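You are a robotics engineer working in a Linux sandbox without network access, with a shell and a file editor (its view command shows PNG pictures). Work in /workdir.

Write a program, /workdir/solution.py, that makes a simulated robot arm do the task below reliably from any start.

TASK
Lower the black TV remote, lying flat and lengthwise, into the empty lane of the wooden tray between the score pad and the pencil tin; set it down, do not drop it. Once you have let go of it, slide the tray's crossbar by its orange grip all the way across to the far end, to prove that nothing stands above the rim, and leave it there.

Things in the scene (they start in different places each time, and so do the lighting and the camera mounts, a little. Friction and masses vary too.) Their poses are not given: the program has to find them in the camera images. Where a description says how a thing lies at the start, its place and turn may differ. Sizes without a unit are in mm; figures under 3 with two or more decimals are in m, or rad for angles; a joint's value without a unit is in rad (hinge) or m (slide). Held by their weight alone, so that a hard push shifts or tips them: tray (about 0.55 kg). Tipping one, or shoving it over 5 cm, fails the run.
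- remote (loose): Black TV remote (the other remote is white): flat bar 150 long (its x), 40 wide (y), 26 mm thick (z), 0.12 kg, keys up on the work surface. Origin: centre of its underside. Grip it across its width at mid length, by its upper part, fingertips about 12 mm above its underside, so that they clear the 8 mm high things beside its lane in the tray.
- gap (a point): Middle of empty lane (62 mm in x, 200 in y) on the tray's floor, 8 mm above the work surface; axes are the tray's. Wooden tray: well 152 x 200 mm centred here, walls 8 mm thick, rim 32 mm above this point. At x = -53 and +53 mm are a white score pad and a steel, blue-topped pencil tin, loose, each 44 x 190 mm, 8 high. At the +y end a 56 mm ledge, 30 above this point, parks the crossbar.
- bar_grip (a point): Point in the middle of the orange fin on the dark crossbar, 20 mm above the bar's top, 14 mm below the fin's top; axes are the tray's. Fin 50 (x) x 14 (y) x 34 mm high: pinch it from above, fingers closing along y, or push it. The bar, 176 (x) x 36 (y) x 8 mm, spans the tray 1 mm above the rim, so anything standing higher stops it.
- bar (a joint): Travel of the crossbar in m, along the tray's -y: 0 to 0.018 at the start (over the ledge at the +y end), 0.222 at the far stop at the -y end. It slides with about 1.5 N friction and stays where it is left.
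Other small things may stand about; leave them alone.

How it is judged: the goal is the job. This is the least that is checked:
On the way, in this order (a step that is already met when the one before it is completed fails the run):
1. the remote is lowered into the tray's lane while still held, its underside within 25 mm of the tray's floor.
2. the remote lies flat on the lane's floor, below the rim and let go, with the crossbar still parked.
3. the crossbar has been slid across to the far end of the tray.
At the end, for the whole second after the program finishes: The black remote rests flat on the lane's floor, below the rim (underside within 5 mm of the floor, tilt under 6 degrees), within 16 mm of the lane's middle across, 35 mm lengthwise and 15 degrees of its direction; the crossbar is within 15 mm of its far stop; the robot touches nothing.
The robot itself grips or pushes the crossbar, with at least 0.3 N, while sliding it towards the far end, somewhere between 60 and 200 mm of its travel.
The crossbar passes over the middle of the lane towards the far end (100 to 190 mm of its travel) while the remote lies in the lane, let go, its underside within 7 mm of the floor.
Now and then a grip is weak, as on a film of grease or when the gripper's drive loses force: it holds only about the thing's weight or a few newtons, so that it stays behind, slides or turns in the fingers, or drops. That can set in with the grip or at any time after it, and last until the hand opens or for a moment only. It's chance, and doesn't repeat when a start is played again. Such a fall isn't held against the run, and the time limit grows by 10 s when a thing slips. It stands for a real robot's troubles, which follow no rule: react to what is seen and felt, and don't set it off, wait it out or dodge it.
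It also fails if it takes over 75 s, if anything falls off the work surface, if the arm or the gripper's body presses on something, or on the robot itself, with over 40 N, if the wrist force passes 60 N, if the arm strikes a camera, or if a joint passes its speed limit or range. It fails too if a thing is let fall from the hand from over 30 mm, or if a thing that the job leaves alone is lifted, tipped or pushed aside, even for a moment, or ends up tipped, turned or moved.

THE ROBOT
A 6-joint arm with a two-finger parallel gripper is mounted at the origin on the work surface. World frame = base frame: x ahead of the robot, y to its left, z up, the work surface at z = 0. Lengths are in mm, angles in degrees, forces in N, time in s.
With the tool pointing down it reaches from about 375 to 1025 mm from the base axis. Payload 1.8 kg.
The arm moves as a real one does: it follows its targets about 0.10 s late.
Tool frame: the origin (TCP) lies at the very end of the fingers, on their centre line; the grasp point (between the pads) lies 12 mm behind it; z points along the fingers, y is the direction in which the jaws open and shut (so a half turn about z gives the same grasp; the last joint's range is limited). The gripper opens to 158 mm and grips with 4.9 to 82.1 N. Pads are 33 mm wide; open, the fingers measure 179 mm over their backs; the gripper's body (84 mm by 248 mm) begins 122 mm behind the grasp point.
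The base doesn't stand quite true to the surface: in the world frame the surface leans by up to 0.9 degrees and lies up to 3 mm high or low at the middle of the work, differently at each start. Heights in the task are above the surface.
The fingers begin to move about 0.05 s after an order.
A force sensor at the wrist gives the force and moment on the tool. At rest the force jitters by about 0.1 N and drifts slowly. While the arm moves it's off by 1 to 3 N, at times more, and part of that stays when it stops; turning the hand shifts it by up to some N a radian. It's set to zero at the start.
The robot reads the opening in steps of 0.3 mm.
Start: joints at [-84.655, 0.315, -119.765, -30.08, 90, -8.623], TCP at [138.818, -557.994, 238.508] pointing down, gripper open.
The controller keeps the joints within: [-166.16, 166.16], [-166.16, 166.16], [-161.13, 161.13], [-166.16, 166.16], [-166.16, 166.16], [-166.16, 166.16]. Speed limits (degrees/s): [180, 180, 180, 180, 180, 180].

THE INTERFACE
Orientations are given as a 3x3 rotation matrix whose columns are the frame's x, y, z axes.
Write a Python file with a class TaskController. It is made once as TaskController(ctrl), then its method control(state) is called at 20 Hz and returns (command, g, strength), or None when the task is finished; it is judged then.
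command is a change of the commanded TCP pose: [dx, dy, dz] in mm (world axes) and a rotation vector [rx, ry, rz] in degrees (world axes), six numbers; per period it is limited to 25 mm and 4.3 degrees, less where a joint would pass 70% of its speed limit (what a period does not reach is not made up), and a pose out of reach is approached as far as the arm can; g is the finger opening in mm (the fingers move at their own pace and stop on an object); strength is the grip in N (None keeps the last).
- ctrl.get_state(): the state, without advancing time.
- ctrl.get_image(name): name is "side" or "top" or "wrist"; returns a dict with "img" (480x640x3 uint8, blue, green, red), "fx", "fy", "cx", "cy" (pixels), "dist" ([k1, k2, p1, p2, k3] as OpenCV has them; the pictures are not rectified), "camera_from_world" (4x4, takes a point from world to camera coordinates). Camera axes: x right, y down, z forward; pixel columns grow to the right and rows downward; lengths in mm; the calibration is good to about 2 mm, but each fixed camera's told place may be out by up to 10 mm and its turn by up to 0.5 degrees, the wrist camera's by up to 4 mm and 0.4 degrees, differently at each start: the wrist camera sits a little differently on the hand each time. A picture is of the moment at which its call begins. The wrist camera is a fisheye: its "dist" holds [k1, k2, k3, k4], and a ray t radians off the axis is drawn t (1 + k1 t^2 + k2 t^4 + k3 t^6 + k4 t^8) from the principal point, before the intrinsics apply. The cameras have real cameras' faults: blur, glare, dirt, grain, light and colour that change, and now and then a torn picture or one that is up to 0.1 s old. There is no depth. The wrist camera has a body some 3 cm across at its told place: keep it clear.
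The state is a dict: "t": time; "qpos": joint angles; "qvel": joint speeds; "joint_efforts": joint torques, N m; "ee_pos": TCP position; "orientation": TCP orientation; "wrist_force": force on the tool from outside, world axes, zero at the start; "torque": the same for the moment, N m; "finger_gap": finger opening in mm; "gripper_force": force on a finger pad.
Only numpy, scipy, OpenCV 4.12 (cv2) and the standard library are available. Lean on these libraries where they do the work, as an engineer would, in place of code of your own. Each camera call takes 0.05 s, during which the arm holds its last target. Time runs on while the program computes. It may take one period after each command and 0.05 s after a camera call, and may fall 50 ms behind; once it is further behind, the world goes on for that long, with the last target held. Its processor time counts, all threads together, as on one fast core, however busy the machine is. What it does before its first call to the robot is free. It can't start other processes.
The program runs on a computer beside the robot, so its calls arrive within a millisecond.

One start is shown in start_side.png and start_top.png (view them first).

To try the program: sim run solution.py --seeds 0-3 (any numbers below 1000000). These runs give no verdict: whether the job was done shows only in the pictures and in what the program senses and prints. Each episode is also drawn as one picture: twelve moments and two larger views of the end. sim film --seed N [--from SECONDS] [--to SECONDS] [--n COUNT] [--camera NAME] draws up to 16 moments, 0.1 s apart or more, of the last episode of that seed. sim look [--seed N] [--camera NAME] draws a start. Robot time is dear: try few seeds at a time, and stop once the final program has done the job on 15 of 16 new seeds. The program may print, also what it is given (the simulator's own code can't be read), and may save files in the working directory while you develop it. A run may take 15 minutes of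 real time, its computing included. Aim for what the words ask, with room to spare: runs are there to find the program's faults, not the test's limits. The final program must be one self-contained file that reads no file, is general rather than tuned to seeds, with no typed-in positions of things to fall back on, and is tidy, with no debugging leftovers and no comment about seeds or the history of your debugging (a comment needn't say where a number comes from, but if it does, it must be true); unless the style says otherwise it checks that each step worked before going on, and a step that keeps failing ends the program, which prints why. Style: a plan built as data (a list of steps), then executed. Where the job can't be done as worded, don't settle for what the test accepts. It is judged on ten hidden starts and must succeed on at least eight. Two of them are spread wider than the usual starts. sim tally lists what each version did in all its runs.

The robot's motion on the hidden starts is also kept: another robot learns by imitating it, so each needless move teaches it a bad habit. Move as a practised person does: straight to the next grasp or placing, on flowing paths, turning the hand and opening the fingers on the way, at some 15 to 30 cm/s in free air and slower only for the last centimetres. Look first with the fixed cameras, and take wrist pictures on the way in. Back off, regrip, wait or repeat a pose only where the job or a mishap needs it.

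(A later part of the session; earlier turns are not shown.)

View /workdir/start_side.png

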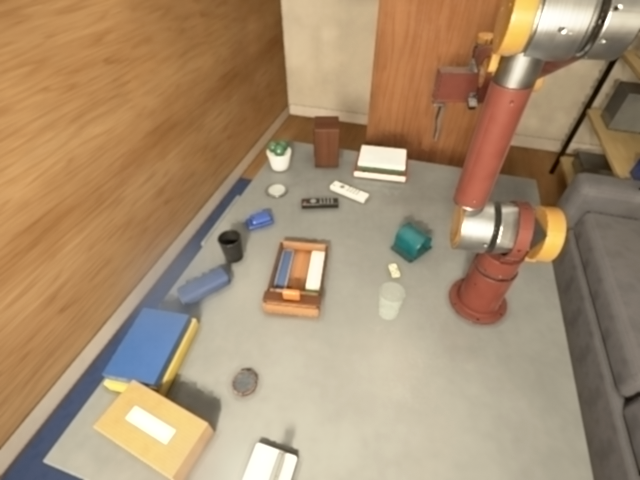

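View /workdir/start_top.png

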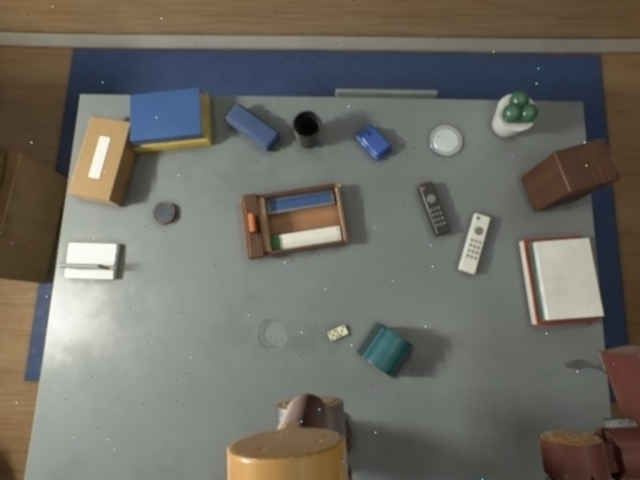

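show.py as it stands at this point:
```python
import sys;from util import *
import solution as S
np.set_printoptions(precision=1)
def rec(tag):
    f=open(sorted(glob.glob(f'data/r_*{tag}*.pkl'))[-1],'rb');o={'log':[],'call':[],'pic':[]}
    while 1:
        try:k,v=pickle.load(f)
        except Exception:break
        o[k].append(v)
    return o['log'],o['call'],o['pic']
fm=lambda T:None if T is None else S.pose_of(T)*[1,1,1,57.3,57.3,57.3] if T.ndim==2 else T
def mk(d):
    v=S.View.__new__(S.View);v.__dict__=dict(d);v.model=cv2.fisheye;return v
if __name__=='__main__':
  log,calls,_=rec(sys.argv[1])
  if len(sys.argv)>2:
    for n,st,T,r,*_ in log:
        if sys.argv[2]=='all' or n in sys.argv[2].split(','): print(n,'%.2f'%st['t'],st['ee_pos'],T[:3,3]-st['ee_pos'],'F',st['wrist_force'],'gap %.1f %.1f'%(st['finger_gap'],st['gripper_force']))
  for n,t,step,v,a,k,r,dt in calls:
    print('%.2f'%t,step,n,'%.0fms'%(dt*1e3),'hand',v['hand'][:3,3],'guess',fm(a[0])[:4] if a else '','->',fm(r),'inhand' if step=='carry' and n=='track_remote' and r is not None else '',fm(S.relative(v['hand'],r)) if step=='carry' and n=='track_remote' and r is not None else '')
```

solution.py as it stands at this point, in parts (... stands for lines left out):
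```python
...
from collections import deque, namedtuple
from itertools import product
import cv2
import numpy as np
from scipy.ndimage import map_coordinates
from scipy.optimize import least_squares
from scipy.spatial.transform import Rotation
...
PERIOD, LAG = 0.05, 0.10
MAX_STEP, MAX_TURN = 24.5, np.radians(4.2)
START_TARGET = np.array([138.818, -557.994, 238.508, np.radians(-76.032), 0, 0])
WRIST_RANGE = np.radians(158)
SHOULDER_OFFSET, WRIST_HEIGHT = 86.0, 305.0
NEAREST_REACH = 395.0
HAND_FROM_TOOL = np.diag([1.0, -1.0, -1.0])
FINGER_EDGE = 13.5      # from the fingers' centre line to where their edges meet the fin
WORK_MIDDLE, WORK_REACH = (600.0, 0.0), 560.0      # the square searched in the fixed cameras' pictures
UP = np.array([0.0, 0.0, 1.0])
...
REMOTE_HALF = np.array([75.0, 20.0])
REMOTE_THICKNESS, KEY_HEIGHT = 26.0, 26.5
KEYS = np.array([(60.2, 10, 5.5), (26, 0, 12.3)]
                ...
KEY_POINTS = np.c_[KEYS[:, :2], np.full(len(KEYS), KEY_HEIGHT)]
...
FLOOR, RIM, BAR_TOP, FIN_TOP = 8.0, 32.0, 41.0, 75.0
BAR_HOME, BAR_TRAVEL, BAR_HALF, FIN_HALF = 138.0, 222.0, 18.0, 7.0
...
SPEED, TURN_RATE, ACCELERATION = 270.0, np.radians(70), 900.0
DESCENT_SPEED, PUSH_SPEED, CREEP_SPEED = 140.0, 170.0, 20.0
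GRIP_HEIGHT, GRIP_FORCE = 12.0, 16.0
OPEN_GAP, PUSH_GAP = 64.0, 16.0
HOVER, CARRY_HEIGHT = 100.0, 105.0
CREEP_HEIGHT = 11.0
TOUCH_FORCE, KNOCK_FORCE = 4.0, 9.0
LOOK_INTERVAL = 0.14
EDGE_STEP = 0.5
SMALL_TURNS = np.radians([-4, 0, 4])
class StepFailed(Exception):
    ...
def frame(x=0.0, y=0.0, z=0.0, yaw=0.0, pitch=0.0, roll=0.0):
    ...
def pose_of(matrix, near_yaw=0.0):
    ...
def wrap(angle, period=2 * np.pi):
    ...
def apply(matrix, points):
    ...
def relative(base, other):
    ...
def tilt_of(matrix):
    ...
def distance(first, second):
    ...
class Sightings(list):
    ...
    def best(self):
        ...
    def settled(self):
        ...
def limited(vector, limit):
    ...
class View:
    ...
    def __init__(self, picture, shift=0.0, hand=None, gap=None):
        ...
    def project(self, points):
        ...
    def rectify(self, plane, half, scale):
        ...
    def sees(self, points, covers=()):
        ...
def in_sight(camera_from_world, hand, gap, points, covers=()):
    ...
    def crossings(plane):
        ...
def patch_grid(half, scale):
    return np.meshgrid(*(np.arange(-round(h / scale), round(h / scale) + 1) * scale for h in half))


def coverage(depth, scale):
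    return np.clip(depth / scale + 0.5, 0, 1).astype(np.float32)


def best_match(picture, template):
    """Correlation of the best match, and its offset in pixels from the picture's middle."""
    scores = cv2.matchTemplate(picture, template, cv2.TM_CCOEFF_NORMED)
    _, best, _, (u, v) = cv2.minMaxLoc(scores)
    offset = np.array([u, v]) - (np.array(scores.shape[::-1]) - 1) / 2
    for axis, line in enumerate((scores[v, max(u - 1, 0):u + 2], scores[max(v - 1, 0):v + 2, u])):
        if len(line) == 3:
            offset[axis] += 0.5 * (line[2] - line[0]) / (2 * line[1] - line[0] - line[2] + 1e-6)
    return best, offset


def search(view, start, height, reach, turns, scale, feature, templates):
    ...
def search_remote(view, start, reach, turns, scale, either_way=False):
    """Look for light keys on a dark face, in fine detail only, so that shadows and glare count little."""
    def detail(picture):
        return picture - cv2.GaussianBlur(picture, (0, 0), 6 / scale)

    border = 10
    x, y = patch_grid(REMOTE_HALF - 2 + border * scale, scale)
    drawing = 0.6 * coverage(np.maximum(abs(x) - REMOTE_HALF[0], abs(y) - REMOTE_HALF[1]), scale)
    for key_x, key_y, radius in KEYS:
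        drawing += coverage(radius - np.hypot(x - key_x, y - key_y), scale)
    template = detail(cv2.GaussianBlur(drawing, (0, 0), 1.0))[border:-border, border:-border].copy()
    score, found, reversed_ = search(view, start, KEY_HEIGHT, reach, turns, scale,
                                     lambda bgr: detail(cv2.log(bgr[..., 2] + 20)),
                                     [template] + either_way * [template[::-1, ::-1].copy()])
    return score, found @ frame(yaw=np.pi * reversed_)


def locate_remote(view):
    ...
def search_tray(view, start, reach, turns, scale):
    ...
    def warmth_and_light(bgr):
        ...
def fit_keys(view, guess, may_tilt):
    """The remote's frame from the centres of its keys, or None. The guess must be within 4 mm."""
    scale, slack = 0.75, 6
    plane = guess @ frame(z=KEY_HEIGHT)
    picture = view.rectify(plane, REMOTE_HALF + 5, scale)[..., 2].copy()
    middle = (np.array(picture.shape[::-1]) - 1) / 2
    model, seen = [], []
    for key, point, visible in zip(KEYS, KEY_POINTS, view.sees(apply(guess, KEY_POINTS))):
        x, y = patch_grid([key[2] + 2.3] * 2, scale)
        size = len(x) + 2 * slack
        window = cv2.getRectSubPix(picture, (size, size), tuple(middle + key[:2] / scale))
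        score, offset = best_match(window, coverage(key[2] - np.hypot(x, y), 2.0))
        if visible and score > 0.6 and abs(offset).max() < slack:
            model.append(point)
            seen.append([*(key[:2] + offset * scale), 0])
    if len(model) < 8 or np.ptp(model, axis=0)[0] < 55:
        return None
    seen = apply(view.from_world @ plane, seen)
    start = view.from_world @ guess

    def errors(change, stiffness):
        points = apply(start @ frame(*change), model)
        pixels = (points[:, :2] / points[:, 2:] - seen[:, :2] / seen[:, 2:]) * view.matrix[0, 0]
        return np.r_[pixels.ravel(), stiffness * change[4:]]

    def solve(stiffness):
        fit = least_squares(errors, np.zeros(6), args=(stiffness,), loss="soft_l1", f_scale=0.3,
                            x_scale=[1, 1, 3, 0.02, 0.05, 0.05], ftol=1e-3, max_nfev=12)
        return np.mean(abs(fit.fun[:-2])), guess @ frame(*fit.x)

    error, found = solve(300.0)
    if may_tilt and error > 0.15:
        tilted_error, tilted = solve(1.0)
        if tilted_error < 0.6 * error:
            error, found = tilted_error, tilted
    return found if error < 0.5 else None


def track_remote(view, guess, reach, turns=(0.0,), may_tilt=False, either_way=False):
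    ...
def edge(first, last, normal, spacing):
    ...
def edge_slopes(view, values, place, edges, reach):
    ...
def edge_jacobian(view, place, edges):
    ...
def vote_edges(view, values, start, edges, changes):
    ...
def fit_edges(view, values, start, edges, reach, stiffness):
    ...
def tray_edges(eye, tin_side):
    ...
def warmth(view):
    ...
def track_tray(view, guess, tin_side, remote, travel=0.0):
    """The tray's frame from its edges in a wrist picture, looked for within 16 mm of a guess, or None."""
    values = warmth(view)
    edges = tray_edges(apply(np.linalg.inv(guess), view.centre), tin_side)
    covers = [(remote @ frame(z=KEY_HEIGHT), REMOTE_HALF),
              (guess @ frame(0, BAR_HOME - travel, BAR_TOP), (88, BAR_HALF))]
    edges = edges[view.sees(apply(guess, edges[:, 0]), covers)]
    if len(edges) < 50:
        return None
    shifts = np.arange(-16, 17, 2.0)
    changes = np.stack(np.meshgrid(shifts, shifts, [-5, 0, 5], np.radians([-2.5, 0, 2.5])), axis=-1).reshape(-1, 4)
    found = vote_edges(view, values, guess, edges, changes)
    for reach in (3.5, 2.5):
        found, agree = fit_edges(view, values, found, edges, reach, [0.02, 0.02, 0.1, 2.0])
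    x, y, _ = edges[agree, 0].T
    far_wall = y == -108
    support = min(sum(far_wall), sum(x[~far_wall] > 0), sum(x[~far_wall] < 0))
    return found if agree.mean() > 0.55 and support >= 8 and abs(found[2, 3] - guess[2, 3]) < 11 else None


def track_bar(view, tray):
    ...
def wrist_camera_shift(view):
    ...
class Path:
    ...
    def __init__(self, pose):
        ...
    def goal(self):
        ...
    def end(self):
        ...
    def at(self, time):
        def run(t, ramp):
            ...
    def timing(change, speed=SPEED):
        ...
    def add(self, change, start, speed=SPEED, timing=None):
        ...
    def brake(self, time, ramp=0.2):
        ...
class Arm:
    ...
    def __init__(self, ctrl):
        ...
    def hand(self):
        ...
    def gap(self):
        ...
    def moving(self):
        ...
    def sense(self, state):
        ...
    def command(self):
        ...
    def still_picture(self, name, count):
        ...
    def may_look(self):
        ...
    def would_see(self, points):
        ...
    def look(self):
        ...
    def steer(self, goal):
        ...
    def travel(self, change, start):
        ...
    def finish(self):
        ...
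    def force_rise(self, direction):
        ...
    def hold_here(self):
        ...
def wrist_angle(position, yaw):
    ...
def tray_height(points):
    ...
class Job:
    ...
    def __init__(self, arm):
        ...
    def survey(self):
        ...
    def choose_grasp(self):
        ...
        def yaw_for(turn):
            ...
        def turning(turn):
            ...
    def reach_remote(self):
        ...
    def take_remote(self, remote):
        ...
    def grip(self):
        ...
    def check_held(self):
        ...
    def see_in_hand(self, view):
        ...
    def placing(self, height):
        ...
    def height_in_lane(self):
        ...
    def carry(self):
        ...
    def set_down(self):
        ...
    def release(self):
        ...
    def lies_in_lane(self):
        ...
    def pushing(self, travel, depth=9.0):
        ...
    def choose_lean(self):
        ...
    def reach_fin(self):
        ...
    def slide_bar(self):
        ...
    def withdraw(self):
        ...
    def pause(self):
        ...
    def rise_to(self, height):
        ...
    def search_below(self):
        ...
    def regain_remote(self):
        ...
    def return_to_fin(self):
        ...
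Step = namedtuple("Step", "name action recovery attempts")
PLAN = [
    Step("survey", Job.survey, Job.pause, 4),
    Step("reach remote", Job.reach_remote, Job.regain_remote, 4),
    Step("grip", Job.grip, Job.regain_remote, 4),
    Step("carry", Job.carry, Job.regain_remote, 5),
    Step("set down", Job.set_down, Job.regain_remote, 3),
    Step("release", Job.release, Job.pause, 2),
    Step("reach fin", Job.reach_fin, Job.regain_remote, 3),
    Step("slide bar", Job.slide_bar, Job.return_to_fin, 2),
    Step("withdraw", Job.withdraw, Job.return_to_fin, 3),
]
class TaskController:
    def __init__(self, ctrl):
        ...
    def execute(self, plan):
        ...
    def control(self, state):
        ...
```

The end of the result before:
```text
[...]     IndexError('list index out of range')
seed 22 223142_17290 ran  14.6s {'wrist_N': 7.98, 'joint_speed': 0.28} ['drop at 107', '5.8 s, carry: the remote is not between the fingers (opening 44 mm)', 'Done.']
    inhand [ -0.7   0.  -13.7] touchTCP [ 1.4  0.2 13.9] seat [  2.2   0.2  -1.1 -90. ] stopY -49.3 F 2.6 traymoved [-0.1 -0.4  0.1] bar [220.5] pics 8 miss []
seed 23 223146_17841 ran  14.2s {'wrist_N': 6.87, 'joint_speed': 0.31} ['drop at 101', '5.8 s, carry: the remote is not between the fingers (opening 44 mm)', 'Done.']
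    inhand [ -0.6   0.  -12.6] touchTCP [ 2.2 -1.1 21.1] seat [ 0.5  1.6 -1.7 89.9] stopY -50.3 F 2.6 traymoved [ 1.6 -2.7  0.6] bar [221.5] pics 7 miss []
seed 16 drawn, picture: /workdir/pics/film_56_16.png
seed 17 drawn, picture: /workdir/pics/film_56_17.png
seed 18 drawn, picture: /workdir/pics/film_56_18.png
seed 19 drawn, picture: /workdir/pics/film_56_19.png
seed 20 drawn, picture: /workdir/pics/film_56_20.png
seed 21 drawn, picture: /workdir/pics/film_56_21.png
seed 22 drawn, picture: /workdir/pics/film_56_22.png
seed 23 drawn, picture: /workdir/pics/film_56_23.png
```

```bash
cd /workdir; python3 - <<'E'
from show import *
out=[]
for s,t in((16,'13862'),(18,'13863'),(19,'13865'),(21,'16329')):
    f=cv2.imread(f'pics/film_56_{s}.png')[675:,600:];log,calls,pics=rec(t)
    out+=[cv2.resize(f[100:350,170:503],(640,480),interpolation=cv2.INTER_CUBIC),pics[-1][3]['img']]
    print(s,'tray',fm(log[-1][5]))
    for c in calls[3:]: print('  %.2f'%c[1],c[2],c[0],c[3]['hand'][:3,3],fm(c[6]))
cv2.imwrite('m.png',grid(out,2))
E
```

View /workdir/m.png

```text
16 tray [560.8 -54.7  12.1   4.8   0.    0. ]
  5.58 carry track_remote [ 536.1 -119.5  120.8] [ 516.2 -205.8   32.6   76.4  -20.     7.6]
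  5.58 carry track_remote [ 536.1 -119.5  120.8] [ 516.2 -205.8   32.4   76.4  -20.     7.6]
  5.58 carry track_tray [ 536.1 -119.5  120.8] [560.7 -55.6  12.1   5.    0.    0. ]
  6.08 reach remote track_remote [ 536.8 -119.7  120.6] [ 518.6 -226.3   26.4   76.7  -15.8    5. ]
  6.08 reach remote track_remote [ 536.8 -119.7  120.6] [ 518.5 -226.4   26.2   76.8  -15.8    5. ]
  6.08 reach remote track_tray [ 536.8 -119.7  120.6] [560.8 -54.6  12.    4.8   0.    0. ]
  6.58 reach remote track_remote [ 536.8 -119.9  120.7] [ 518.6 -226.1   27.1   76.7  -15.9    5. ]
  6.58 reach remote track_remote [ 536.8 -119.9  120.7] [ 518.6 -226.2   26.9   76.7  -16.     5. ]
  6.58 reach remote track_tray [ 536.8 -119.9  120.7] [560.7 -54.5  12.1   4.9   0.    0. ]
  7.08 reach remote track_remote [ 536.9 -119.4  120.7] [ 518.9 -226.1   27.5   76.7  -16.2    4.8]
  7.08 reach remote track_remote [ 536.9 -119.4  120.7] [ 518.8 -226.1   27.3   76.7  -16.2    4.8]
  7.08 reach remote track_tray [ 536.9 -119.4  120.7] [560.8 -54.7  12.1   4.8   0.    0. ]
18 tray [493.4  75.9   9.8 -17.    0.    0. ]
  5.52 carry track_remote [ 529.6 -161.8  104.6] [ 520.7 -161.2    4.1   81.7    0.    -0. ]
  5.52 carry track_remote [ 529.6 -161.8  104.6] [ 520.7 -161.2    4.1   81.7    0.    -0. ]
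  5.52 carry track_tray [ 529.6 -161.8  104.6] None
  8.62 carry track_remote [492.3  70.3 116.6] None
  8.62 carry track_remote [492.3  70.3 116.6] None
  8.62 carry track_remote [492.3  70.3 116.6] None
  8.62 carry track_remote [492.3  70.3 116.6] None
  9.62 carry track_remote [506.8  44.7 168.6] None
  9.62 carry track_remote [506.8  44.7 168.6] None
  9.62 carry track_remote [506.8  44.7 168.6] None
  9.62 carry track_remote [506.8  44.7 168.6] None
  9.62 carry track_remote [507.2  43.2 169.3] None
  9.62 carry track_remote [507.2  43.2 169.3] None
  9.62 carry track_remote [507.2  43.2 169.3] None
  9.62 carry track_remote [507.2  43.2 169.3] None
19 tray [433.2  25.3   8.3 -17.    0.    0. ]
  6.71 carry track_remote [439.8   0.2 120.7] None
  6.71 carry track_remote [439.8   0.2 120.7] None
  6.71 carry track_remote [439.8   0.2 120.7] None
  6.71 carry track_remote [439.8   0.2 120.7] None
  7.72 carry track_remote [456.6 -31.7 167.6] None
  7.72 carry track_remote [456.6 -31.7 167.6] None
  7.72 carry track_remote [456.6 -31.7 167.6] None
  7.72 carry track_remote [456.6 -31.7 167.6] None
  7.72 carry track_remote [457.5 -33.2 169.1] None
  7.72 carry track_remote [457.5 -33.2 169.1] None
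  7.72 carry track_remote [457.5 -33.2 169.1] None
  7.72 carry track_remote [457.5 -33.2 169.1] None
21 tray [645.5  50.5  10.9 -17.    0.    0. ]
  6.32 carry track_remote [633.9 -77.5 122.3] [ 639.5 -138.8    2.9  -66.     0.     0. ]
  6.32 carry track_remote [633.9 -77.5 122.3] [ 639.5 -138.8    2.9  -66.     0.     0. ]
  6.32 carry track_tray [633.9 -77.5 122.3] None
  6.72 reach remote track_remote [633.6 -82.8 120.7] [ 639.5 -139.     3.4  -66.     0.    -0. ]
  8.67 reach remote track_remote [ 642.1 -136.3  107.4] [ 639.8 -138.9    3.5  -66.1    0.     0. ]
  8.67 reach remote track_remote [ 642.1 -136.3  107.4] [ 639.8 -138.9    3.5  -66.1    0.     0. ]
  8.67 reach remote track_tray [ 642.1 -136.3  107.4] None
  10.57 reach remote track_remote [ 645.2 -140.1  107.1] [ 639.5 -139.     3.7  -66.     0.    -0. ]
  10.57 reach remote track_remote [ 645.2 -140.1  107.1] [ 639.5 -139.     3.7  -66.     0.    -0. ]
  10.57 reach remote track_tray [ 645.2 -140.1  107.1] None
  12.47 reach remote track_remote [ 644.  -142.5  107.3] [ 639.8 -138.8    3.2  -66.1    0.    -0. ]
  12.47 reach remote track_remote [ 644.  -142.5  107.3] [ 639.8 -138.8    3.2  -66.1    0.    -0. ]
  12.47 reach remote track_tray [ 644.  -142.5  107.3] None
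```

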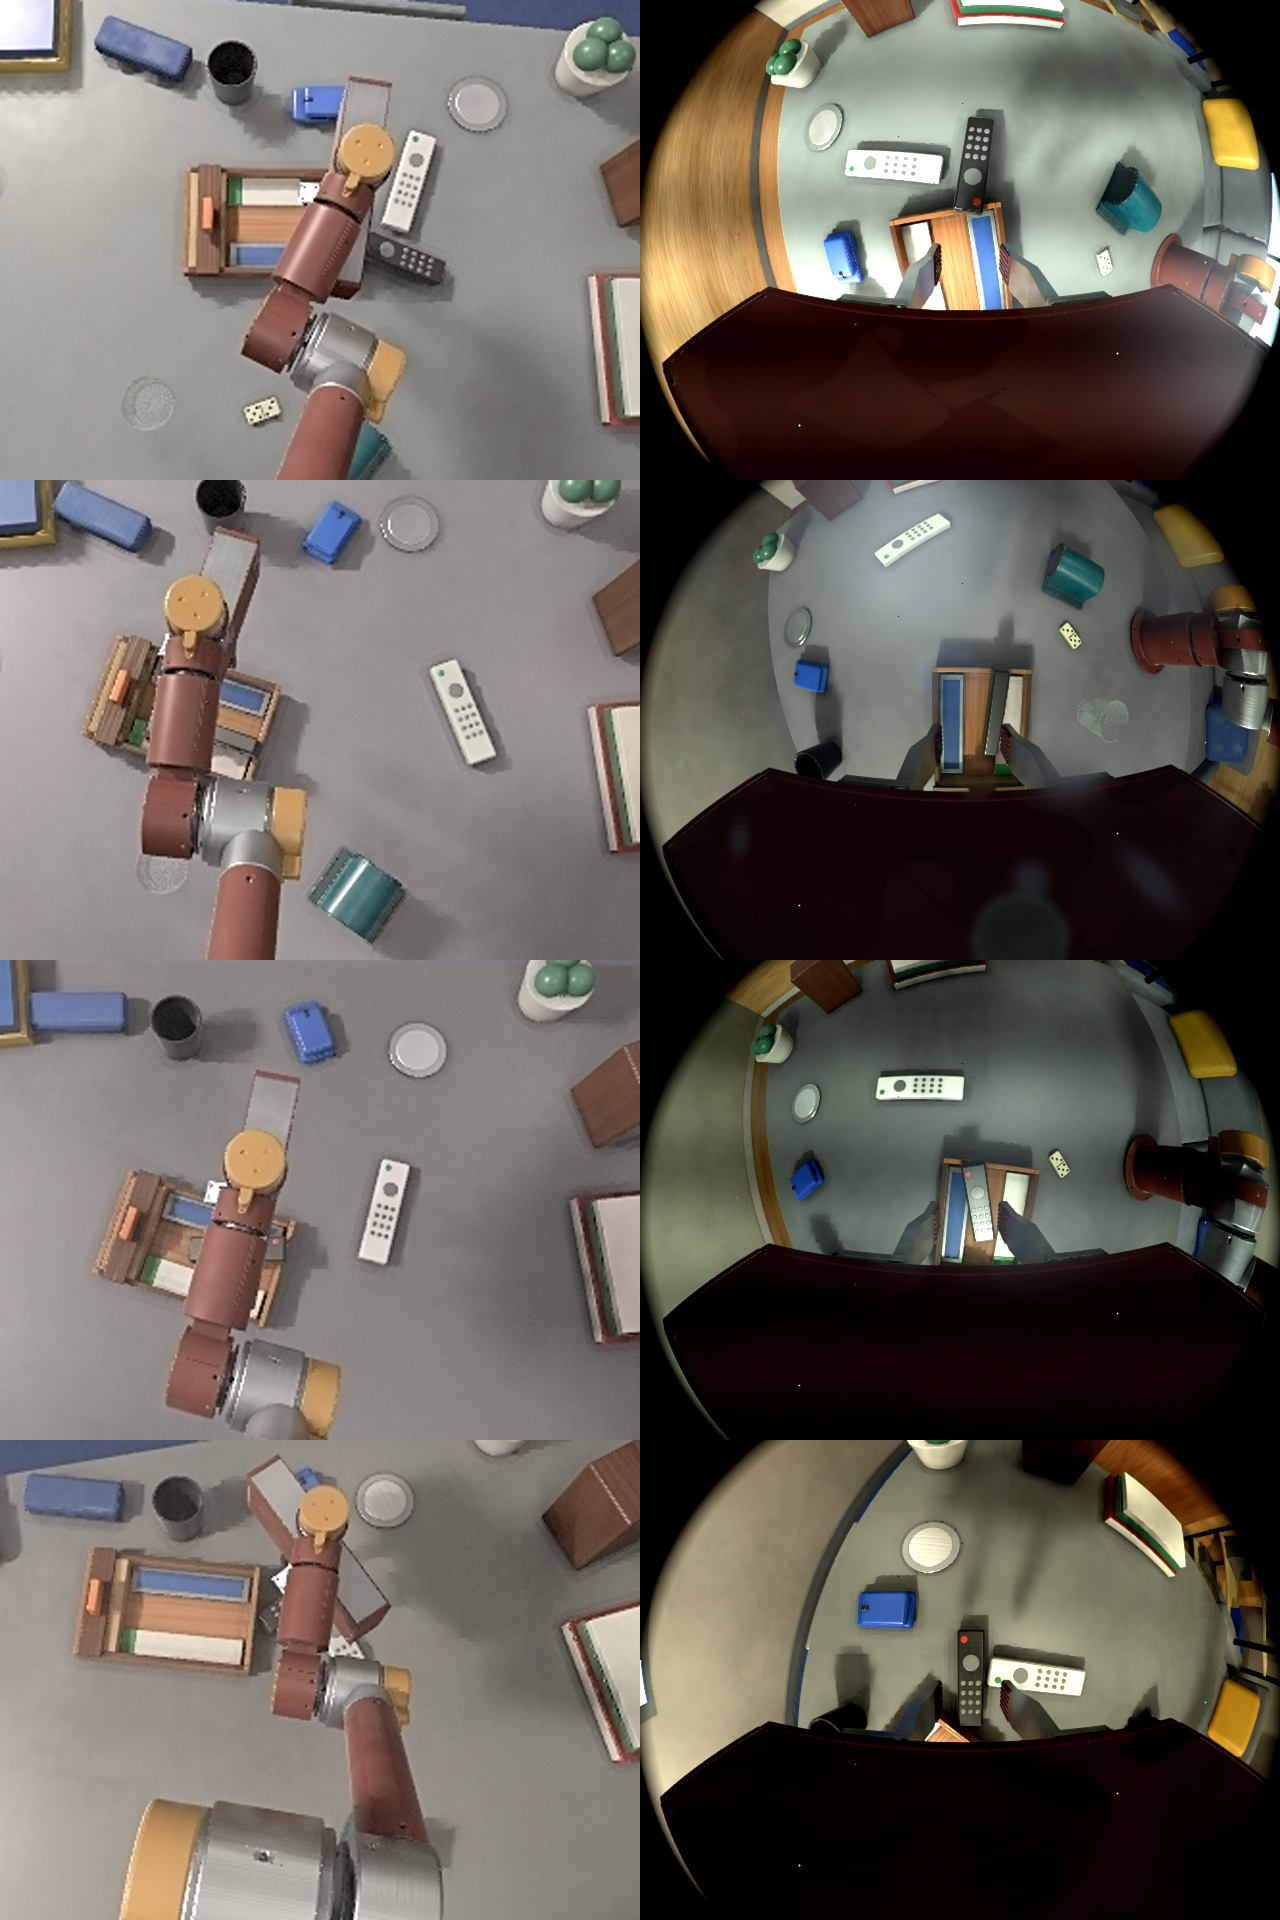

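```bash
cd /workdir; python3 - <<'E'
from show import *
out=[]
for t in('13865','13863'):
  log,calls,pics=rec(t)
  for p in pics[-3:-1]: out.append(cv2.resize((255*(p[3]['img'][130:310,250:430]/255.)**.7).astype(np.uint8),None,fx=4,fy=4,interpolation=cv2.INTER_CUBIC))
cv2.imwrite('m.png',grid(out,2))
log,im=pickle.load(open('data/survey.pkl','rb'))
def ray(k,uv):
    c=im[k][2];v=S.View(c);p=cv2.fisheye.undistortPoints(np.float64([[uv]]),v.matrix,v.dist)[0,0];return v.centre,v.from_world[:3,:3].T@np.r_[p,1]
def tri(*o):
    A=0;b=0
    for k,uv in o:
        c,d=ray(k,uv);d/=np.linalg.norm(d);M=np.eye(3)-np.outer(d,d);A=A+M;b=b+M@c
    return np.linalg.solve(A,b)
print('cup rim',tri((10,(776-640,720-480)),(11,(1402-1280,700-480)),(12,(122,1121-960)),(13,(973-640,974-960))))
print('teal top',tri((7,(1118-640,212)),(9,(510,655-480)),(10,(1068-640,515-480))))
E
```

View /workdir/m.png

```text
cup rim [878.2  19.5  88.6]
teal top [ 228.5 -171.9   51.4]
```

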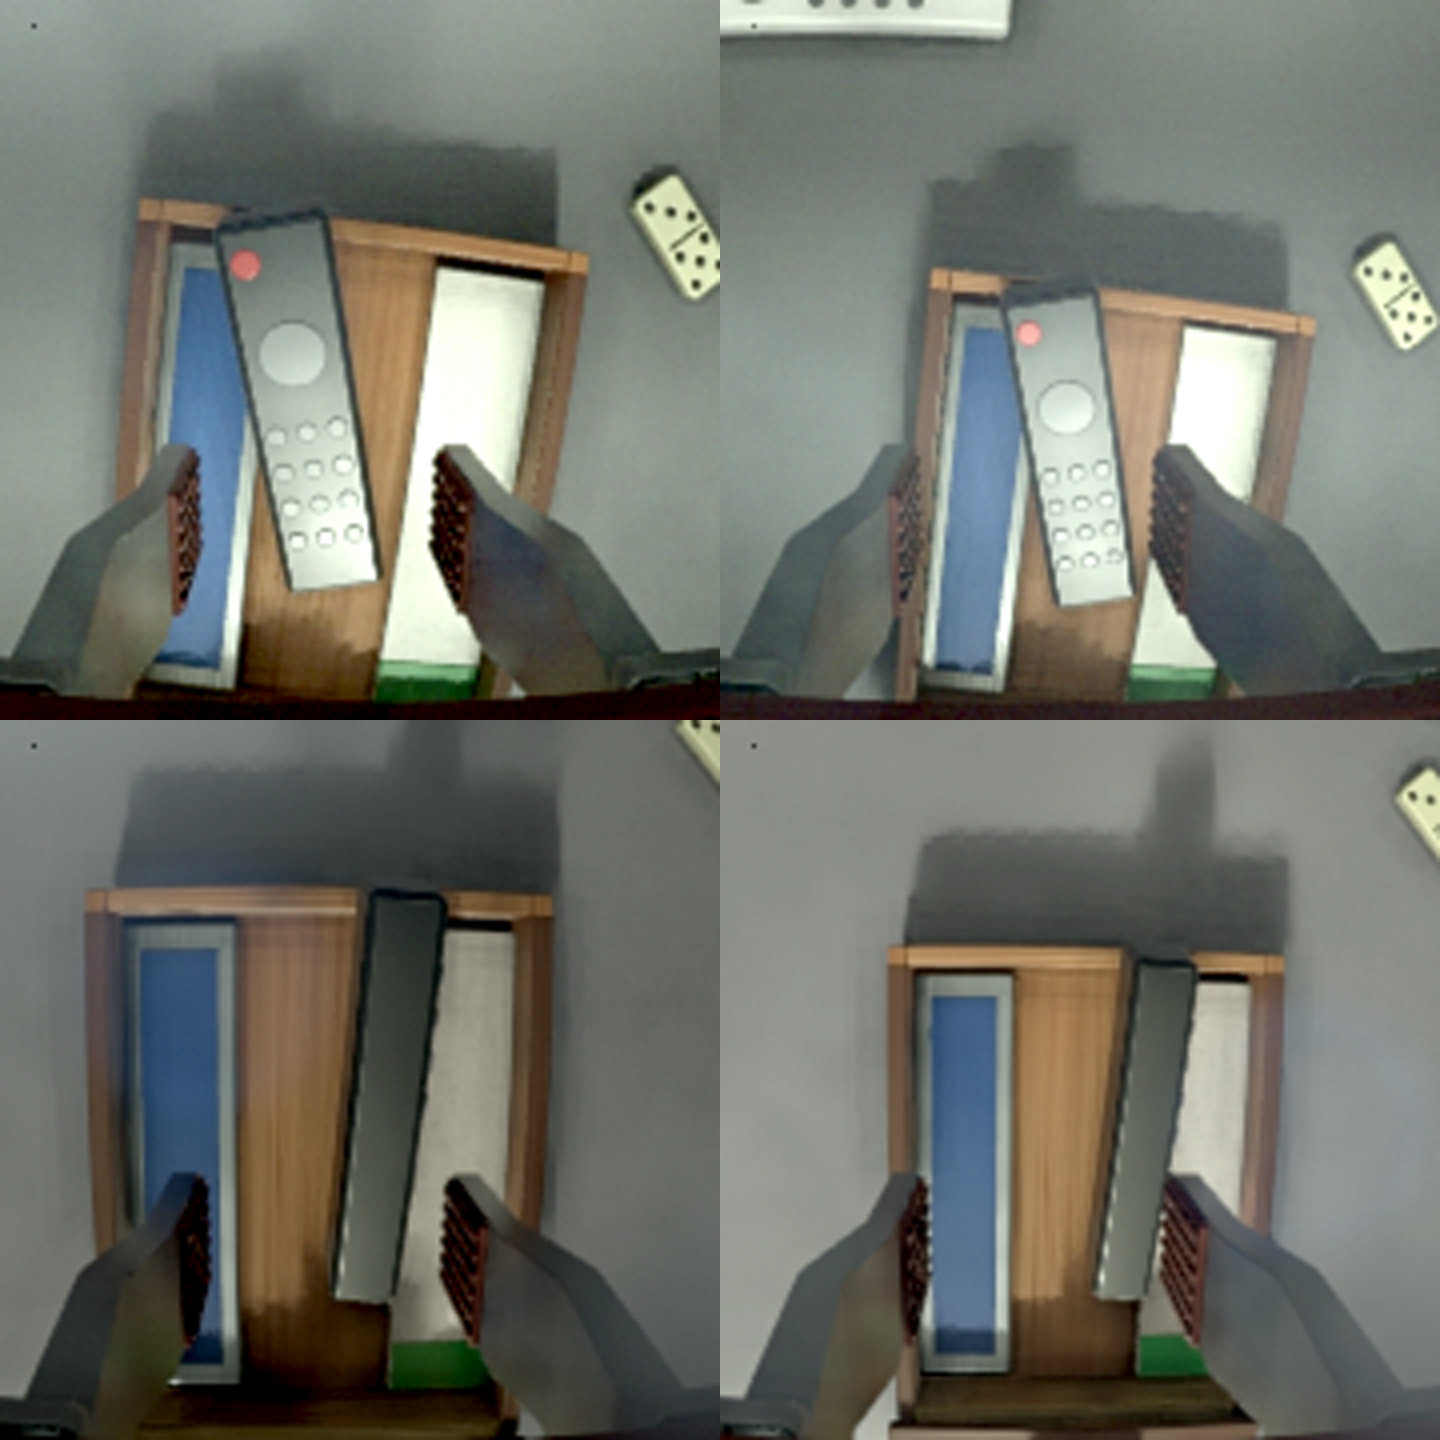

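```bash
cd /workdir; for t in 13863 16246; do python3 show.py $t "grip,carry" | head -17 | cut -c1-120; echo; done
cat > t3.py <<'E'
from show import *
import inspect
src=inspect.getsource(S.fit_keys)
C=[]
for f in sorted(glob.glob('data/r_*'))[1:]:
  for n,t,step,v,a,k,r,dt in rec(f[7:-4])[1]:
    if n=='track_remote': C.append((f[-9:-4],t,step,mk(v),a,k,r))
def run(name,pre,tmpl,th):
    s=src.replace("[..., 2].copy()","[..., 2].copy();picture="+pre).replace("coverage(key[2] - np.hypot(x, y), 2.0)",tmpl).replace("score > 0.6","score > %g"%th).replace("    return found if","    ERR.append((error,len(model)))\n    return found if")
    S.ERR=[];exec(s,S.__dict__);R=[S.track_remote(v,*a,**k) for _,_,_,v,a,k,r in C]
    d=np.array([(x-c[6])[:3,3] for x,c in zip(R,C) if x is not None and c[6] is not None])
    ih=[];ap=[]
    for i in range(1,len(C)):
        if R[i] is None or R[i-1] is None or C[i][0]!=C[i-1][0] or C[i][2]!=C[i-1][2] or C[i][1]-C[i-1][1]>.3 or C[i][1]==C[i-1][1]:continue
        if C[i][2]=='carry': ih.append((S.relative(C[i][3].hand,R[i])-S.relative(C[i-1][3].hand,R[i-1]))[2,3])
        else: ap.append((R[i]-R[i-1])[2,3])
    print(name,'found',sum(x is not None for x in R),len(R),'lost',[c[:2] for x,c in zip(R,C) if x is None and c[6] is not None],'err',np.round(np.percentile([e for e,_ in S.ERR],[50,90,99]),3).tolist(),'dz',d[:,2].mean().round(2),d[:,2].std().round(2),'ih',np.round(np.percentile(np.abs(ih),[50,90,100]),2).tolist(),'ap',np.round(np.percentile(np.abs(ap),[50,90,100]),2).tolist())
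    print('   new',[(c[0],round(c[1],1),fm(x)) for x,c in zip(R,C) if x is not None and c[6] is None and c[0] in('13865','13863')][:12:4])
disc="coverage(key[2] - np.hypot(x, y), 2.0)"
hp=lambda s,e="picture":f"(lambda p:p-cv2.GaussianBlur(p,(0,0),{s}/scale))({e})"
def ring(s): return f"(coverage(key[2]-np.hypot(x,y),2.0)-coverage(key[2]-np.hypot(x,y),{2.5*s})).astype(np.float32)"
from multiprocessing import Pool
Pool(4,maxtasksperchild=1).starmap(run,[('base','picture',disc,.6),('base.4','picture',disc,.4),('hp3',hp(3),ring(3),.45),('hp2',hp(2),ring(2),.4),('loghp3',hp(3,'cv2.log(picture+20)'),ring(3),.45),('loghp2',hp(2,'cv2.log(picture+20)'),ring(2),.4),('loghp2.3',hp(2,'cv2.log(picture+20)'),ring(2),.3)],1)
E
python3 t3.py
```

```text
grip 4.32 [ 533.5 -165.3   17.2] [-2.   1.4 -1.5] F [ 0.2 -0.  -0.1] gap 63.9 0.0
grip 4.37 [ 533.5 -165.3   17.3] [-2.   1.4 -1.6] F [0.2 0.  0.5] gap 63.9 0.0
grip 4.42 [ 533.1 -165.2   17.1] [-1.6  1.3 -1.4] F [ 0.1 -0.1  0.2] gap 57.6 0.0
grip 4.47 [ 532.6 -164.9   16.8] [-1.1  1.  -1.1] F [-0.2 -0.  -0.3] gap 45.5 0.0
grip 4.52 [ 532.4 -164.8   16.7] [-0.9  0.9 -1. ] F [ 0.1 -0.1  0.4] gap 40.0 16.0
carry 4.57 [ 532.4 -164.8   16.7] [-0.9  0.9 -0.9] F [ 0.3 -0.2  0.6] gap 40.0 16.0
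carry 4.62 [ 532.3 -164.6   16.7] [-0.9  0.7  0.1] F [ 0.5 -0.2  1. ] gap 40.0 16.0
carry 4.67 [ 532.3 -164.5   16.7] [-0.8  0.6  2.5] F [ 0.2 -0.2  1. ] gap 40.0 16.0
carry 4.72 [ 532.3 -164.4   16.7] [-0.9  0.6  7. ] F [ 0.4 -0.5  0.5] gap 40.0 7.5
carry 4.77 [ 532.1 -164.1   16.7] [-0.7  0.2 13.6] F [ 1.  -0.4 -1.3] gap 40.0 6.1
carry 4.82 [ 530.6 -163.6   18.1] [ 0.9 -0.3 21. ] F [-0.4 -0.6 -2.7] gap 40.0 5.9
carry 4.87 [ 529.5 -162.9   22.1] [ 2.  -0.9 27.5] F [-0.1  0.1 -2.3] gap 40.0 5.9
carry 4.92 [ 529.2 -162.4   29. ] [ 2.2 -1.  31.6] F [1.8 1.1 0.3] gap 30.5 0.0
carry 4.97 [ 528.1 -162.3   37.5] [ 3.3 -0.9 32.4] F [ 0.2 -0.1  0.1] gap 10.7 0.0
carry 5.02 [ 526.9 -161.6   46.7] [ 4.4 -1.4 30.2] F [-1.3 -0.3 -1.1] gap 17.0 0.0
carry 5.07 [ 527.5 -161.2   57.2] [ 3.8 -1.8 26. ] F [-1.1  1.  -0.3] gap 29.1 0.0
carry 5.12 [ 528.8 -161.5   67. ] [ 2.5 -1.5 23. ] F [0.2 0.  1.3] gap 43.2 0.0

grip 3.87 [ 533.  -436.5   18.2] [-1.8 -1.1 -0.4] F [ 1.3 -1.6  0.7] gap 63.9 0.0
grip 3.92 [ 533.3 -436.6   18.4] [-2.2 -1.  -0.6] F [ 1.9 -1.2  0.7] gap 63.9 0.0
grip 3.97 [ 532.7 -436.4   17.8] [-1.6 -1.2 -0. ] F [ 1.6 -0.6 -0.4] gap 57.6 0.0
grip 4.02 [ 532.2 -436.7   17.7] [-1.1 -0.9  0.1] F [ 1.5 -0.8 -0.7] gap 45.5 0.0
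grip 4.07 [ 532.3 -437.3   18.1] [-1.2 -0.3 -0.3] F [ 2.  -1.1 -1. ] gap 40.0 16.0
carry 4.12 [ 531.9 -437.4   17.9] [-0.8 -0.2  0.1] F [ 1.2 -1.2 -1.3] gap 40.0 16.0
carry 4.17 [ 531.8 -437.4   17.9] [-0.6 -0.2  1. ] F [ 1.8 -1.2 -1. ] gap 40.0 16.0
carry 4.22 [ 531.7 -437.5   17.9] [-0.6 -0.1  3.5] F [ 2.  -1.   0.2] gap 40.0 16.0
carry 4.27 [ 531.7 -437.6   17.9] [-0.5 -0.   7.9] F [ 1.8 -0.9  0. ] gap 40.0 10.3
carry 4.32 [ 531.4 -437.6   18. ] [-0.3 -0.  14.4] F [ 2.2 -1.4 -2. ] gap 40.0 9.1
carry 4.37 [ 530.2 -437.    19.5] [ 0.9 -0.6 21.8] F [ 1.2 -0.9 -3.3] gap 40.0 8.9
carry 4.42 [ 529.5 -436.4   23.7] [ 1.7 -1.  28.1] F [ 2.  -1.2 -3.3] gap 40.0 8.9
carry 4.47 [ 529.1 -436.    30.8] [ 2.1 -1.1 31.9] F [ 1.6 -1.6 -1.1] gap 35.7 0.0
carry 4.52 [ 528.8 -435.5   39.9] [ 2.3 -1.4 32.1] F [ 2.4 -0.7 -0.1] gap 12.7 0.0
carry 4.57 [ 528.5 -434.9   49.8] [ 2.6 -1.8 29.3] F [ 1.8  1.5 -0.3] gap 19.0 0.0
carry 4.62 [ 528.7 -435.2   60.4] [ 2.4 -1.5 25. ] F [ 2.3  0.3 -0.2] gap 31.4 0.0
carry 4.67 [ 529.4 -436.    70.4] [ 1.7 -0.7 21.8] F [ 2.  -1.3  0.3] gap 45.2 0.0

hp3 found 168 201 lost [('29533', 3.4667)] err [0.067, 0.132, 0.342] dz -0.2 1.05 ih [0.13, 0.26, 0.94] ap [0.58, 2.79, 6.18]
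   new []
hp2 found 167 201 lost [('19993', 8.7083), ('29533', 3.4667)] err [0.068, 0.124, 0.379] dz -0.37 1.25 ih [0.12, 0.2, 0.49] ap [0.62, 3.93, 6.83]
   new []
base found 169 201 lost [] err [0.087, 0.175, 0.376] dz 0.0 0.0 ih [0.14, 0.6, 1.37] ap [0.87, 3.58, 11.75]
   new []
base.4 found 169 201 lost [] err [0.092, 0.191, 0.619] dz -0.02 0.17 ih [0.14, 0.6, 1.37] ap [0.89, 3.58, 11.75]
   new []
loghp2 found 163 201 lost [('19993', 3.1583), ('19993', 8.7083), ('24792', 3.1583), ('29533', 3.4667), ('_1564', 2.7917), ('13862', 5.5833)] err [0.082, 0.135, 0.361] dz -0.63 1.32 ih [0.1, 0.26, 1.01] ap [0.75, 2.48, 5.17]
   new []
loghp3 found 167 201 lost [('19993', 8.7083), ('29533', 3.4667)] err [0.075, 0.124, 0.314] dz -0.32 1.17 ih [0.12, 0.29, 1.17] ap [0.64, 3.53, 6.19]
   new []
loghp2.3 found 168 201 lost [('29533', 3.4667)] err [0.084, 0.14, 0.457] dz -0.71 1.84 ih [0.1, 0.26, 1.01] ap [0.8, 3.47, 6.64]
   new []
Exception ignored on flushing sys.stdout:
BrokenPipeError: [Errno 32] Broken pipe
```

```bash
cd /workdir; python3 - <<'E'
s=open('solution.py').read()
def between(a,b,new):
    global s
    i=s.index(a);j=s.index(b,i) if b else len(s);s=s[:i]+new+s[j:]
def rep(a,b):
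    global s
    assert a in s,a;s=s.replace(a,b)
rep("    picture = view.rectify(plane, REMOTE_HALF + 5, scale)[..., 2].copy()\n","    picture = detail(view.rectify(plane, REMOTE_HALF + 5, scale)[..., 2], 3 / scale)\n")
rep("        score, offset = best_match(window, coverage(key[2] - np.hypot(x, y), 2.0))\n        if visible and score > 0.6","        inside = key[2] - np.hypot(x, y)\n        score, offset = best_match(window, coverage(inside, 2.0) - coverage(inside, 7.5))\n        if visible and score > 0.45")
rep('''    def detail(picture):
        return picture - cv2.GaussianBlur(picture, (0, 0), 6 / scale)

''','')
rep("detail(cv2.GaussianBlur(drawing, (0, 0), 1.0))","detail(cv2.GaussianBlur(drawing, (0, 0), 1.0), 6 / scale)")
rep("detail(cv2.log(bgr[..., 2] + 20))","detail(cv2.log(bgr[..., 2] + 20), 6 / scale)")
rep("def best_match","def detail(picture, sigma):\n    return picture - cv2.GaussianBlur(picture, (0, 0), sigma)\n\n\ndef best_match")
open('solution.py','w').write(s)
E
python3 - <<'E'
from show import *
for n,t,step,v,a,k,r,dt in rec('13865')[1][3:]:
    if n=='track_remote':
        v=mk(v);sc,f=S.search_remote(v,a[0],6,S.SMALL_TURNS,1.8);print(round(t,2),fm(a[0]),round(sc,2),fm(f),fm(S.fit_keys(v,f,True)))
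        last=v if t<7 else last
for p in(0,10,16,22,-10,-16):
  for z in (10,25,40):
    b=max((S.search_remote(last,S.frame(440,-20,z,np.radians(y),np.radians(p)),50,[0],1.8) for y in range(-180,180,4)),key=lambda x:x[0]);print(p,z,round(b[0],2),fm(b[1]),fm(S.fit_keys(last,b[1],True)))
E
```

```text
6.71 [364.6  -3.2   0.3  78.    0.    0. ] 0.38 [364.7  -3.2   0.3  74.    0.    0. ] None
6.71 [369.   -4.4  16.3  78.    0.    0. ] 0.36 [369.   -4.3  16.3  74.    0.    0. ] None
6.71 [441.   -5.5  32.3 -90.    0.    0. ] 0.42 [441.   -5.6  32.3 -90.    0.    0. ] None
6.71 [440.5  -7.   48.3 -90.    0.    0. ] 0.39 [440.5  -6.8  48.3 -90.    0.    0. ] None
7.72 [488.8 -43.3   0.3  66.    0.    0. ] 0.41 [488.7 -43.4   0.3  66.    0.    0. ] None
7.72 [ 468.6  -92.9   16.3 -108.     0.     0. ] 0.42 [ 468.6  -93.    16.3 -108.     0.     0. ] None
7.72 [519.7  51.9  32.3 -18.    0.    0. ] 0.42 [519.8  51.8  32.3 -18.    0.    0. ] None
7.72 [517.3  44.1  48.3 -18.    0.    0. ] 0.42 [517.3  44.1  48.3 -18.    0.    0. ] None
7.72 [488.9 -43.2   0.3  66.    0.    0. ] 0.41 [488.8 -43.3   0.3  66.    0.    0. ] None
7.72 [469.7  70.2  16.3 162.    0.    0. ] 0.39 [471.1  74.9  16.3 166.    0.    0. ] None
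7.72 [519.8  51.7  32.3 -18.    0.    0. ] 0.42 [519.9  51.8  32.3 -18.    0.    0. ] None
7.72 [517.4  44.   48.3 -18.    0.    0. ] 0.44 [517.4  44.   48.3 -18.    0.    0. ] None
0 10 0.31 [485.5 -42.   10.   68.    0.    0. ] None
0 25 0.37 [441.1  -4.6  25.  -92.    0.    0. ] None
0 40 0.42 [440.4  -6.2  40.  -92.    0.    0. ] None
10 10 0.31 [442.    1.7  13.8 -88.   10.    0. ] None
10 25 0.37 [440.9  -1.1  28.3 -92.   10.    0. ] None
10 40 0.39 [440.5  -3.   43.  -92.   10.    0. ] None
16 10 0.32 [442.1   3.7  16.8 -88.   16.   -0. ] None
16 25 0.37 [441.3   0.5  30.9 -88.   16.   -0. ] None
16 40 0.37 [440.6  -1.5  45.3 -92.   16.    0. ] None
22 10 0.31 [442.    5.4  20.2 -88.   22.    0. ] None
22 25 0.36 [441.2   2.1  33.9 -88.   22.    0. ] None
22 40 0.35 [440.6  -0.3  48.  -92.   22.    0. ] None
-10 10 0.32 [487.  -38.3   9.5  72.  -10.   -0. ] None
-10 25 0.34 [441.3  -8.8  23.  -92.  -10.    0. ] None
-10 40 0.44 [440.3 -11.   38.4 -92.  -10.    0. ] None
-16 10 0.32 [487.6 -36.7   9.7  72.  -16.    0. ] None
-16 25 0.33 [485.9 -36.4  24.6  72.  -16.    0. ] None
-16 40 0.42 [440.2 -13.9  38.2 -92.  -16.    0. ] None
```

```bash
cd /workdir; python3 show.py 17841 | cut -c1-230 | tail -12; python3 show.py 13864 | cut -c1-230 | tail -10; cat > t4.py <<'E'
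from show import *
import inspect
src=inspect.getsource(S.fit_keys)
i=src.index("    error, found = solve(300.0)")
exec(src[:i]+"    return solve(300.0),solve(1.0),len(model)\n",S.__dict__)
for f in sorted(glob.glob('data/r_*'))[9:]:
  for n,t,step,v,a,k,r,dt in rec(f[7:-4])[1]:
    if n=='track_remote' and r is not None and step=='carry':
        v=mk(v);o=S.fit_keys(v,r,True)
        if o: print(f[-9:-4],'%.1f'%t,o[2],'%.2f %.2f'%(o[0][0],o[1][0]),fm(S.relative(v.hand,o[0][1]))[[0,2,3,4,5]],fm(S.relative(v.hand,o[1][1]))[[2,4,5]])
E
python3 t4.py
```

```text
3.13 reach remote track_remote 15ms hand [ 475.5 -165.1  122.1] guess [ 503.6 -135.4    0.    96. ] -> [ 504.1 -125.3    4.2   96.7   -0.     0. ]  
3.33 reach remote track_remote 8ms hand [ 496.4 -142.7  113.2] guess [ 504.1 -125.3    4.2   96.7] -> [ 504.3 -125.1    2.7   96.     0.    -0. ]  
6.28 carry track_remote 16ms hand [620.9  70.1 118.3] guess [615.   59.1   1.7  66. ] -> [610.9  48.7  34.4  69.3  15.7  -0.9] inhand [ 23.2  -3.7 -83.9 175.2  15.6  -0.9]
6.28 carry track_remote 8ms hand [620.9  70.1 118.3] guess [610.9  48.7  34.4  69.3] -> [610.9  48.7  34.6  69.3  15.7  -0.9] inhand [ 23.2  -3.7 -83.7 175.2  15.6  -0.9]
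6.28 carry track_tray 16ms hand [620.9  70.1 118.3] guess [628.4  79.9   9.7 -17. ] -> [629.4  80.7  11.  -15.8   0.    0. ]  
8.48 carry track_remote 12ms hand [619.7  64.  116.9] guess [618.8  61.2 104.8  71.5] -> [619.   62.1 101.3  71.6   9.1   0. ] inhand [  -0.5   -0.1  -15.7 -180.     0.1   -0. ]
8.48 carry track_tray 13ms hand [619.7  64.  116.9] guess [629.4  80.7  11.  -15.8] -> [630.1  81.5  10.6 -16.    0.    0. ]  
8.68 carry track_remote 12ms hand [626.1  74.9 115.7] guess [626.   74.8 103.3  73.4] -> [625.9  74.7  99.9  73.6   3.   -0.1] inhand [  -0.5   -0.1  -15.8 -179.8    0.    -0. ]
8.68 carry track_tray 12ms hand [626.1  74.9 115.7] guess [630.1  81.5  10.6 -16. ] -> [629.8  81.   10.8 -15.8   0.    0. ]  
10.83 reach fin track_remote 12ms hand [673.7 227.  108.7] guess [631.8  80.1  19.4  74.1] -> [630.8  82.7   9.   74.    0.1  -0.3]  
14.23 withdraw track_tray 12ms hand [617.5  46.  107.6] guess [629.9  81.2  10.7 -15.9] -> [630.7  78.2  11.3 -16.7   0.    0. ]  
14.23 withdraw track_bar 4ms hand [617.5  46.  107.6] guess [630.7  78.2  11.3 -16.7] -> 221.5  
6.10 carry track_remote 14ms hand [532.1  51.7 116.8] guess [ 507.6   50.9   -0.1 -126. ] -> [ 506.1   40.4   30.2 -124.6  -13.     1.9] inhand [ 15.  -23.9 -86.6 -25.9 -12.9   1.9]
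6.10 carry track_remote 12ms hand [532.1  51.7 116.8] guess [ 506.1   40.4   30.2 -124.6] -> [ 506.2   40.5   29.6 -124.5  -13.     1.9] inhand [ 14.9 -23.9 -87.2 -25.8 -12.9   1.9]
6.10 carry track_tray 12ms hand [532.1  51.7 116.8] guess [543.8  84.1   7.9  -6. ] -> [544.3  86.9  12.   -5.7   0.    0. ]  
8.80 carry track_remote 12ms hand [534.5  86.5 117.8] guess [ 530.3   70.1  106.6 -104.5] -> [ 530.1   70.3  105.5 -104.6   -4.3   -0.2] inhand [ 15.9  -0.2 -13.6  -0.1  -0.1  -0. ]
8.80 carry track_tray 12ms hand [534.5  86.5 117.8] guess [544.3  86.9  12.   -5.7] -> [544.7  87.6  10.7  -5.8   0.    0. ]  
9.00 carry track_remote 12ms hand [543.7  97.6 115. ] guess [541.3  81.6 102.8 -98.2] -> [541.4  81.6 101.7 -98.1  -1.3   0.2] inhand [ 15.8  -0.1 -13.6  -0.1  -0.1  -0. ]
9.00 carry track_tray 16ms hand [543.7  97.6 115. ] guess [544.7  87.6  10.7  -5.8] -> [544.3  87.6  11.2  -5.8   0.    0. ]  
11.30 reach fin track_remote 12ms hand [560.7 240.6 108.1] guess [545.2  87.4  14.  -95.8] -> [544.4  87.8  10.  -95.7  -0.    0.1]  
14.70 withdraw track_tray 8ms hand [538.8  52.2 109.1] guess [544.5  87.6  10.9  -5.8] -> [544.7  84.3  11.6  -5.7   0.    0. ]  
14.70 withdraw track_bar 4ms hand [538.8  52.2 109.1] guess [544.7  84.3  11.6  -5.7] -> 221.0  
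29531 6.1 13 0.06 0.06 [ -0.2 -12.5 179.9  -0.1   0. ] [-12.8  -0.8   0.5]
29531 6.3 13 0.05 0.05 [ -0.2 -12.6 179.9  -0.1   0. ] [-12.9  -0.7   0.5]
29532 6.5 11 0.08 0.07 [ -1.3 -13.7  -0.1   0.1   0. ] [-14.2   0.7   0. ]
29532 6.7 11 0.08 0.06 [ -1.3 -13.7  -0.2   0.1   0. ] [-14.3   0.9  -0.1]
29533 6.2 11 0.10 0.06 [ -0.2 -13.1  -0.   -0.   -0. ] [-14.3   1.7  -1.2]
29533 6.4 11 0.11 0.08 [ -0.2 -13.   -0.1  -0.   -0. ] [-14.1   1.7  -0.6]
29534 5.9 14 0.04 0.03 [   0.2 -101.8   -0.7    0.1    0.1] [-101.7   -0.    -0.6]
29534 5.9 14 0.04 0.03 [   0.2 -101.8   -0.7    0.1    0.1] [-101.7    0.    -0.6]
29534 8.8 11 0.10 0.10 [  1.1 -11.9   0.1  -0.1  -0. ] [-12.2   0.4  -0.7]
29534 9.0 11 0.10 0.09 [  1.1 -11.8   0.   -0.1  -0. ] [-12.3   0.6  -0.7]
4_518 6.0 13 0.05 0.04 [ -0.1 -11.1 180.    0.    0. ] [-11.4  -0.6  -0.7]
4_518 6.2 13 0.05 0.04 [ -0.1 -11.1 180.    0.    0. ] [-11.5  -1.    0.2]
4_518 6.4 13 0.03 0.03 [ -0.1 -11.  180.    0.    0. ] [-11.1  -0.2   0.3]
4_521 6.4 11 0.08 0.08 [ -1.1 -12.3  -0.2   0.1   0. ] [-12.4   0.3   0.5]
4_521 6.6 11 0.06 0.06 [ -1.  -12.   -0.3   0.1   0. ] [-12.2   0.3   0.2]
4_524 6.7 11 0.23 0.20 [ -2.1 -14.5 179.9  -0.   -0. ] [-15.1  -2.6  -9.5]
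4_524 6.9 13 0.24 0.20 [ -2.3 -15.9 180.   -0.   -0. ] [-17.   -4.5  -8.6]
_1564 6.2 13 0.08 0.08 [ -1.6 -14.8 179.9  -0.   -0. ] [-15.3  -1.3  -0.2]
_1564 6.4 13 0.09 0.09 [ -1.6 -15.1 179.9  -0.   -0. ] [-15.5  -0.8  -0. ]
_9098 6.2 11 0.08 0.06 [ -0.3 -13.5  -0.   -0.   -0. ] [-14.3   1.   -1. ]
_9098 6.5 11 0.11 0.09 [ -0.3 -13.7  -0.2  -0.   -0. ] [-14.6   1.3  -0.7]
_9101 6.1 13 0.05 0.04 [  -0.1  -11.4 -180.     0.     0. ] [-11.8  -0.8  -0.3]
_9101 6.3 13 0.05 0.04 [  -0.1  -11.4 -180.     0.     0. ] [-11.8  -1.1   0.3]
_9102 6.4 13 0.12 0.10 [ -2.  -14.3 179.9  -0.    0. ] [-15.5  -2.5   0.3]
_9102 6.6 13 0.11 0.09 [ -2.  -14.6 179.8  -0.    0. ] [-15.4  -1.8   2.1]
_9104 6.6 13 0.11 0.06 [ -0.4 -14.8 180.   -0.    0. ] [-15.6  -3.3   3. ]
_9104 6.8 13 0.14 0.08 [ -0.3 -14.6 179.9  -0.    0. ] [-15.6  -3.9   3.2]
13862 5.6 14 0.05 0.05 [ 87.5 -88.4 171.3 -20.1   7.6] [-89.  -19.8   7.3]
13862 5.6 14 0.05 0.05 [ 87.5 -88.4 171.3 -20.1   7.6] [-89.  -19.8   7.3]
13863 5.5 14 0.05 0.04 [   0.7 -100.7 -179.6    0.    -0.1] [-99.9   0.8   0.6]
13863 5.5 14 0.05 0.04 [   0.7 -100.7 -179.6    0.    -0.1] [-99.9   0.8   0.6]
13864 6.1 14 0.05 0.05 [ 15.  -87.  -25.8 -12.9   1.9] [-86.6 -13.2   1.2]
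13864 6.1 14 0.05 0.04 [ 15.  -87.  -25.8 -12.9   1.9] [-86.5 -13.3   1.3]
13864 8.8 14 0.09 0.09 [ 15.8 -14.   -0.2  -0.1  -0. ] [-14.4   0.5  -0.5]
13864 9.0 14 0.08 0.07 [ 15.8 -13.8  -0.1  -0.1  -0. ] [-14.1   0.4  -0.8]
16246 5.1 14 0.10 0.09 [   1.4 -100.8  179.9    0.     0. ] [-102.    -2.3   -5.9]
16246 5.1 14 0.10 0.09 [   1.4 -100.8  179.9    0.     0. ] [-102.    -2.3   -5.9]
16246 9.0 13 0.12 0.09 [  0.5 -12.  180.    0.   -0. ] [-12.8  -2.3  -2.8]
16246 9.5 14 0.04 0.04 [  0.1 -98.1 176.   -0.1  -0.1] [-97.2   0.8   0.1]
16246 9.5 14 0.04 0.04 [  0.1 -98.1 176.   -0.1  -0.1] [-97.2   0.8   0. ]
16246 11.6 13 0.08 0.08 [  2.6 -12.1 180.    0.    0. ] [-12.6  -1.2  -0.4]
16246 11.8 13 0.10 0.10 [  2.5 -12.1 180.    0.    0. ] [-12.7  -1.3  -0.2]
16329 6.3 14 0.05 0.05 [  61.1 -119.4   21.9    0.2    0.1] [-119.5    0.9   -0.1]
16329 6.3 14 0.05 0.05 [  61.1 -119.4   21.9    0.2    0.1] [-119.5    0.9   -0.1]
17290 6.3 14 0.13 0.12 [ 32.1 -89.6  -6.4 -14.2   1.1] [-91.5 -13.3  -0. ]
17290 6.3 14 0.13 0.12 [ 32.1 -89.6  -6.4 -14.2   1.1] [-91.5 -13.3  -0. ]
17290 8.5 11 0.13 0.09 [  0.5 -13.1  -0.1  -0.1   0. ] [-14.3   1.6   1.1]
17290 8.7 11 0.09 0.08 [  0.4 -13.   -0.1  -0.1  -0. ] [-13.8   1.    0.3]
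17290 8.9 11 0.09 0.07 [  0.5 -12.8  -0.1  -0.1  -0. ] [-13.6   1.   -0.2]
17841 6.3 11 0.12 0.12 [ 23.4 -84.  175.1  15.6  -0.9] [-82.4  16.5   1.3]
17841 6.3 11 0.12 0.12 [ 23.4 -83.9 175.1  15.6  -0.9] [-82.4  16.5   1.3]
17841 8.5 13 0.11 0.07 [ -0.8 -17.6 180.    0.   -0. ] [-18.3  -3.1  -2.3]
17841 8.7 13 0.11 0.08 [  -0.9  -17.8 -179.9    0.    -0. ] [-18.5  -3.3  -1.9]
```

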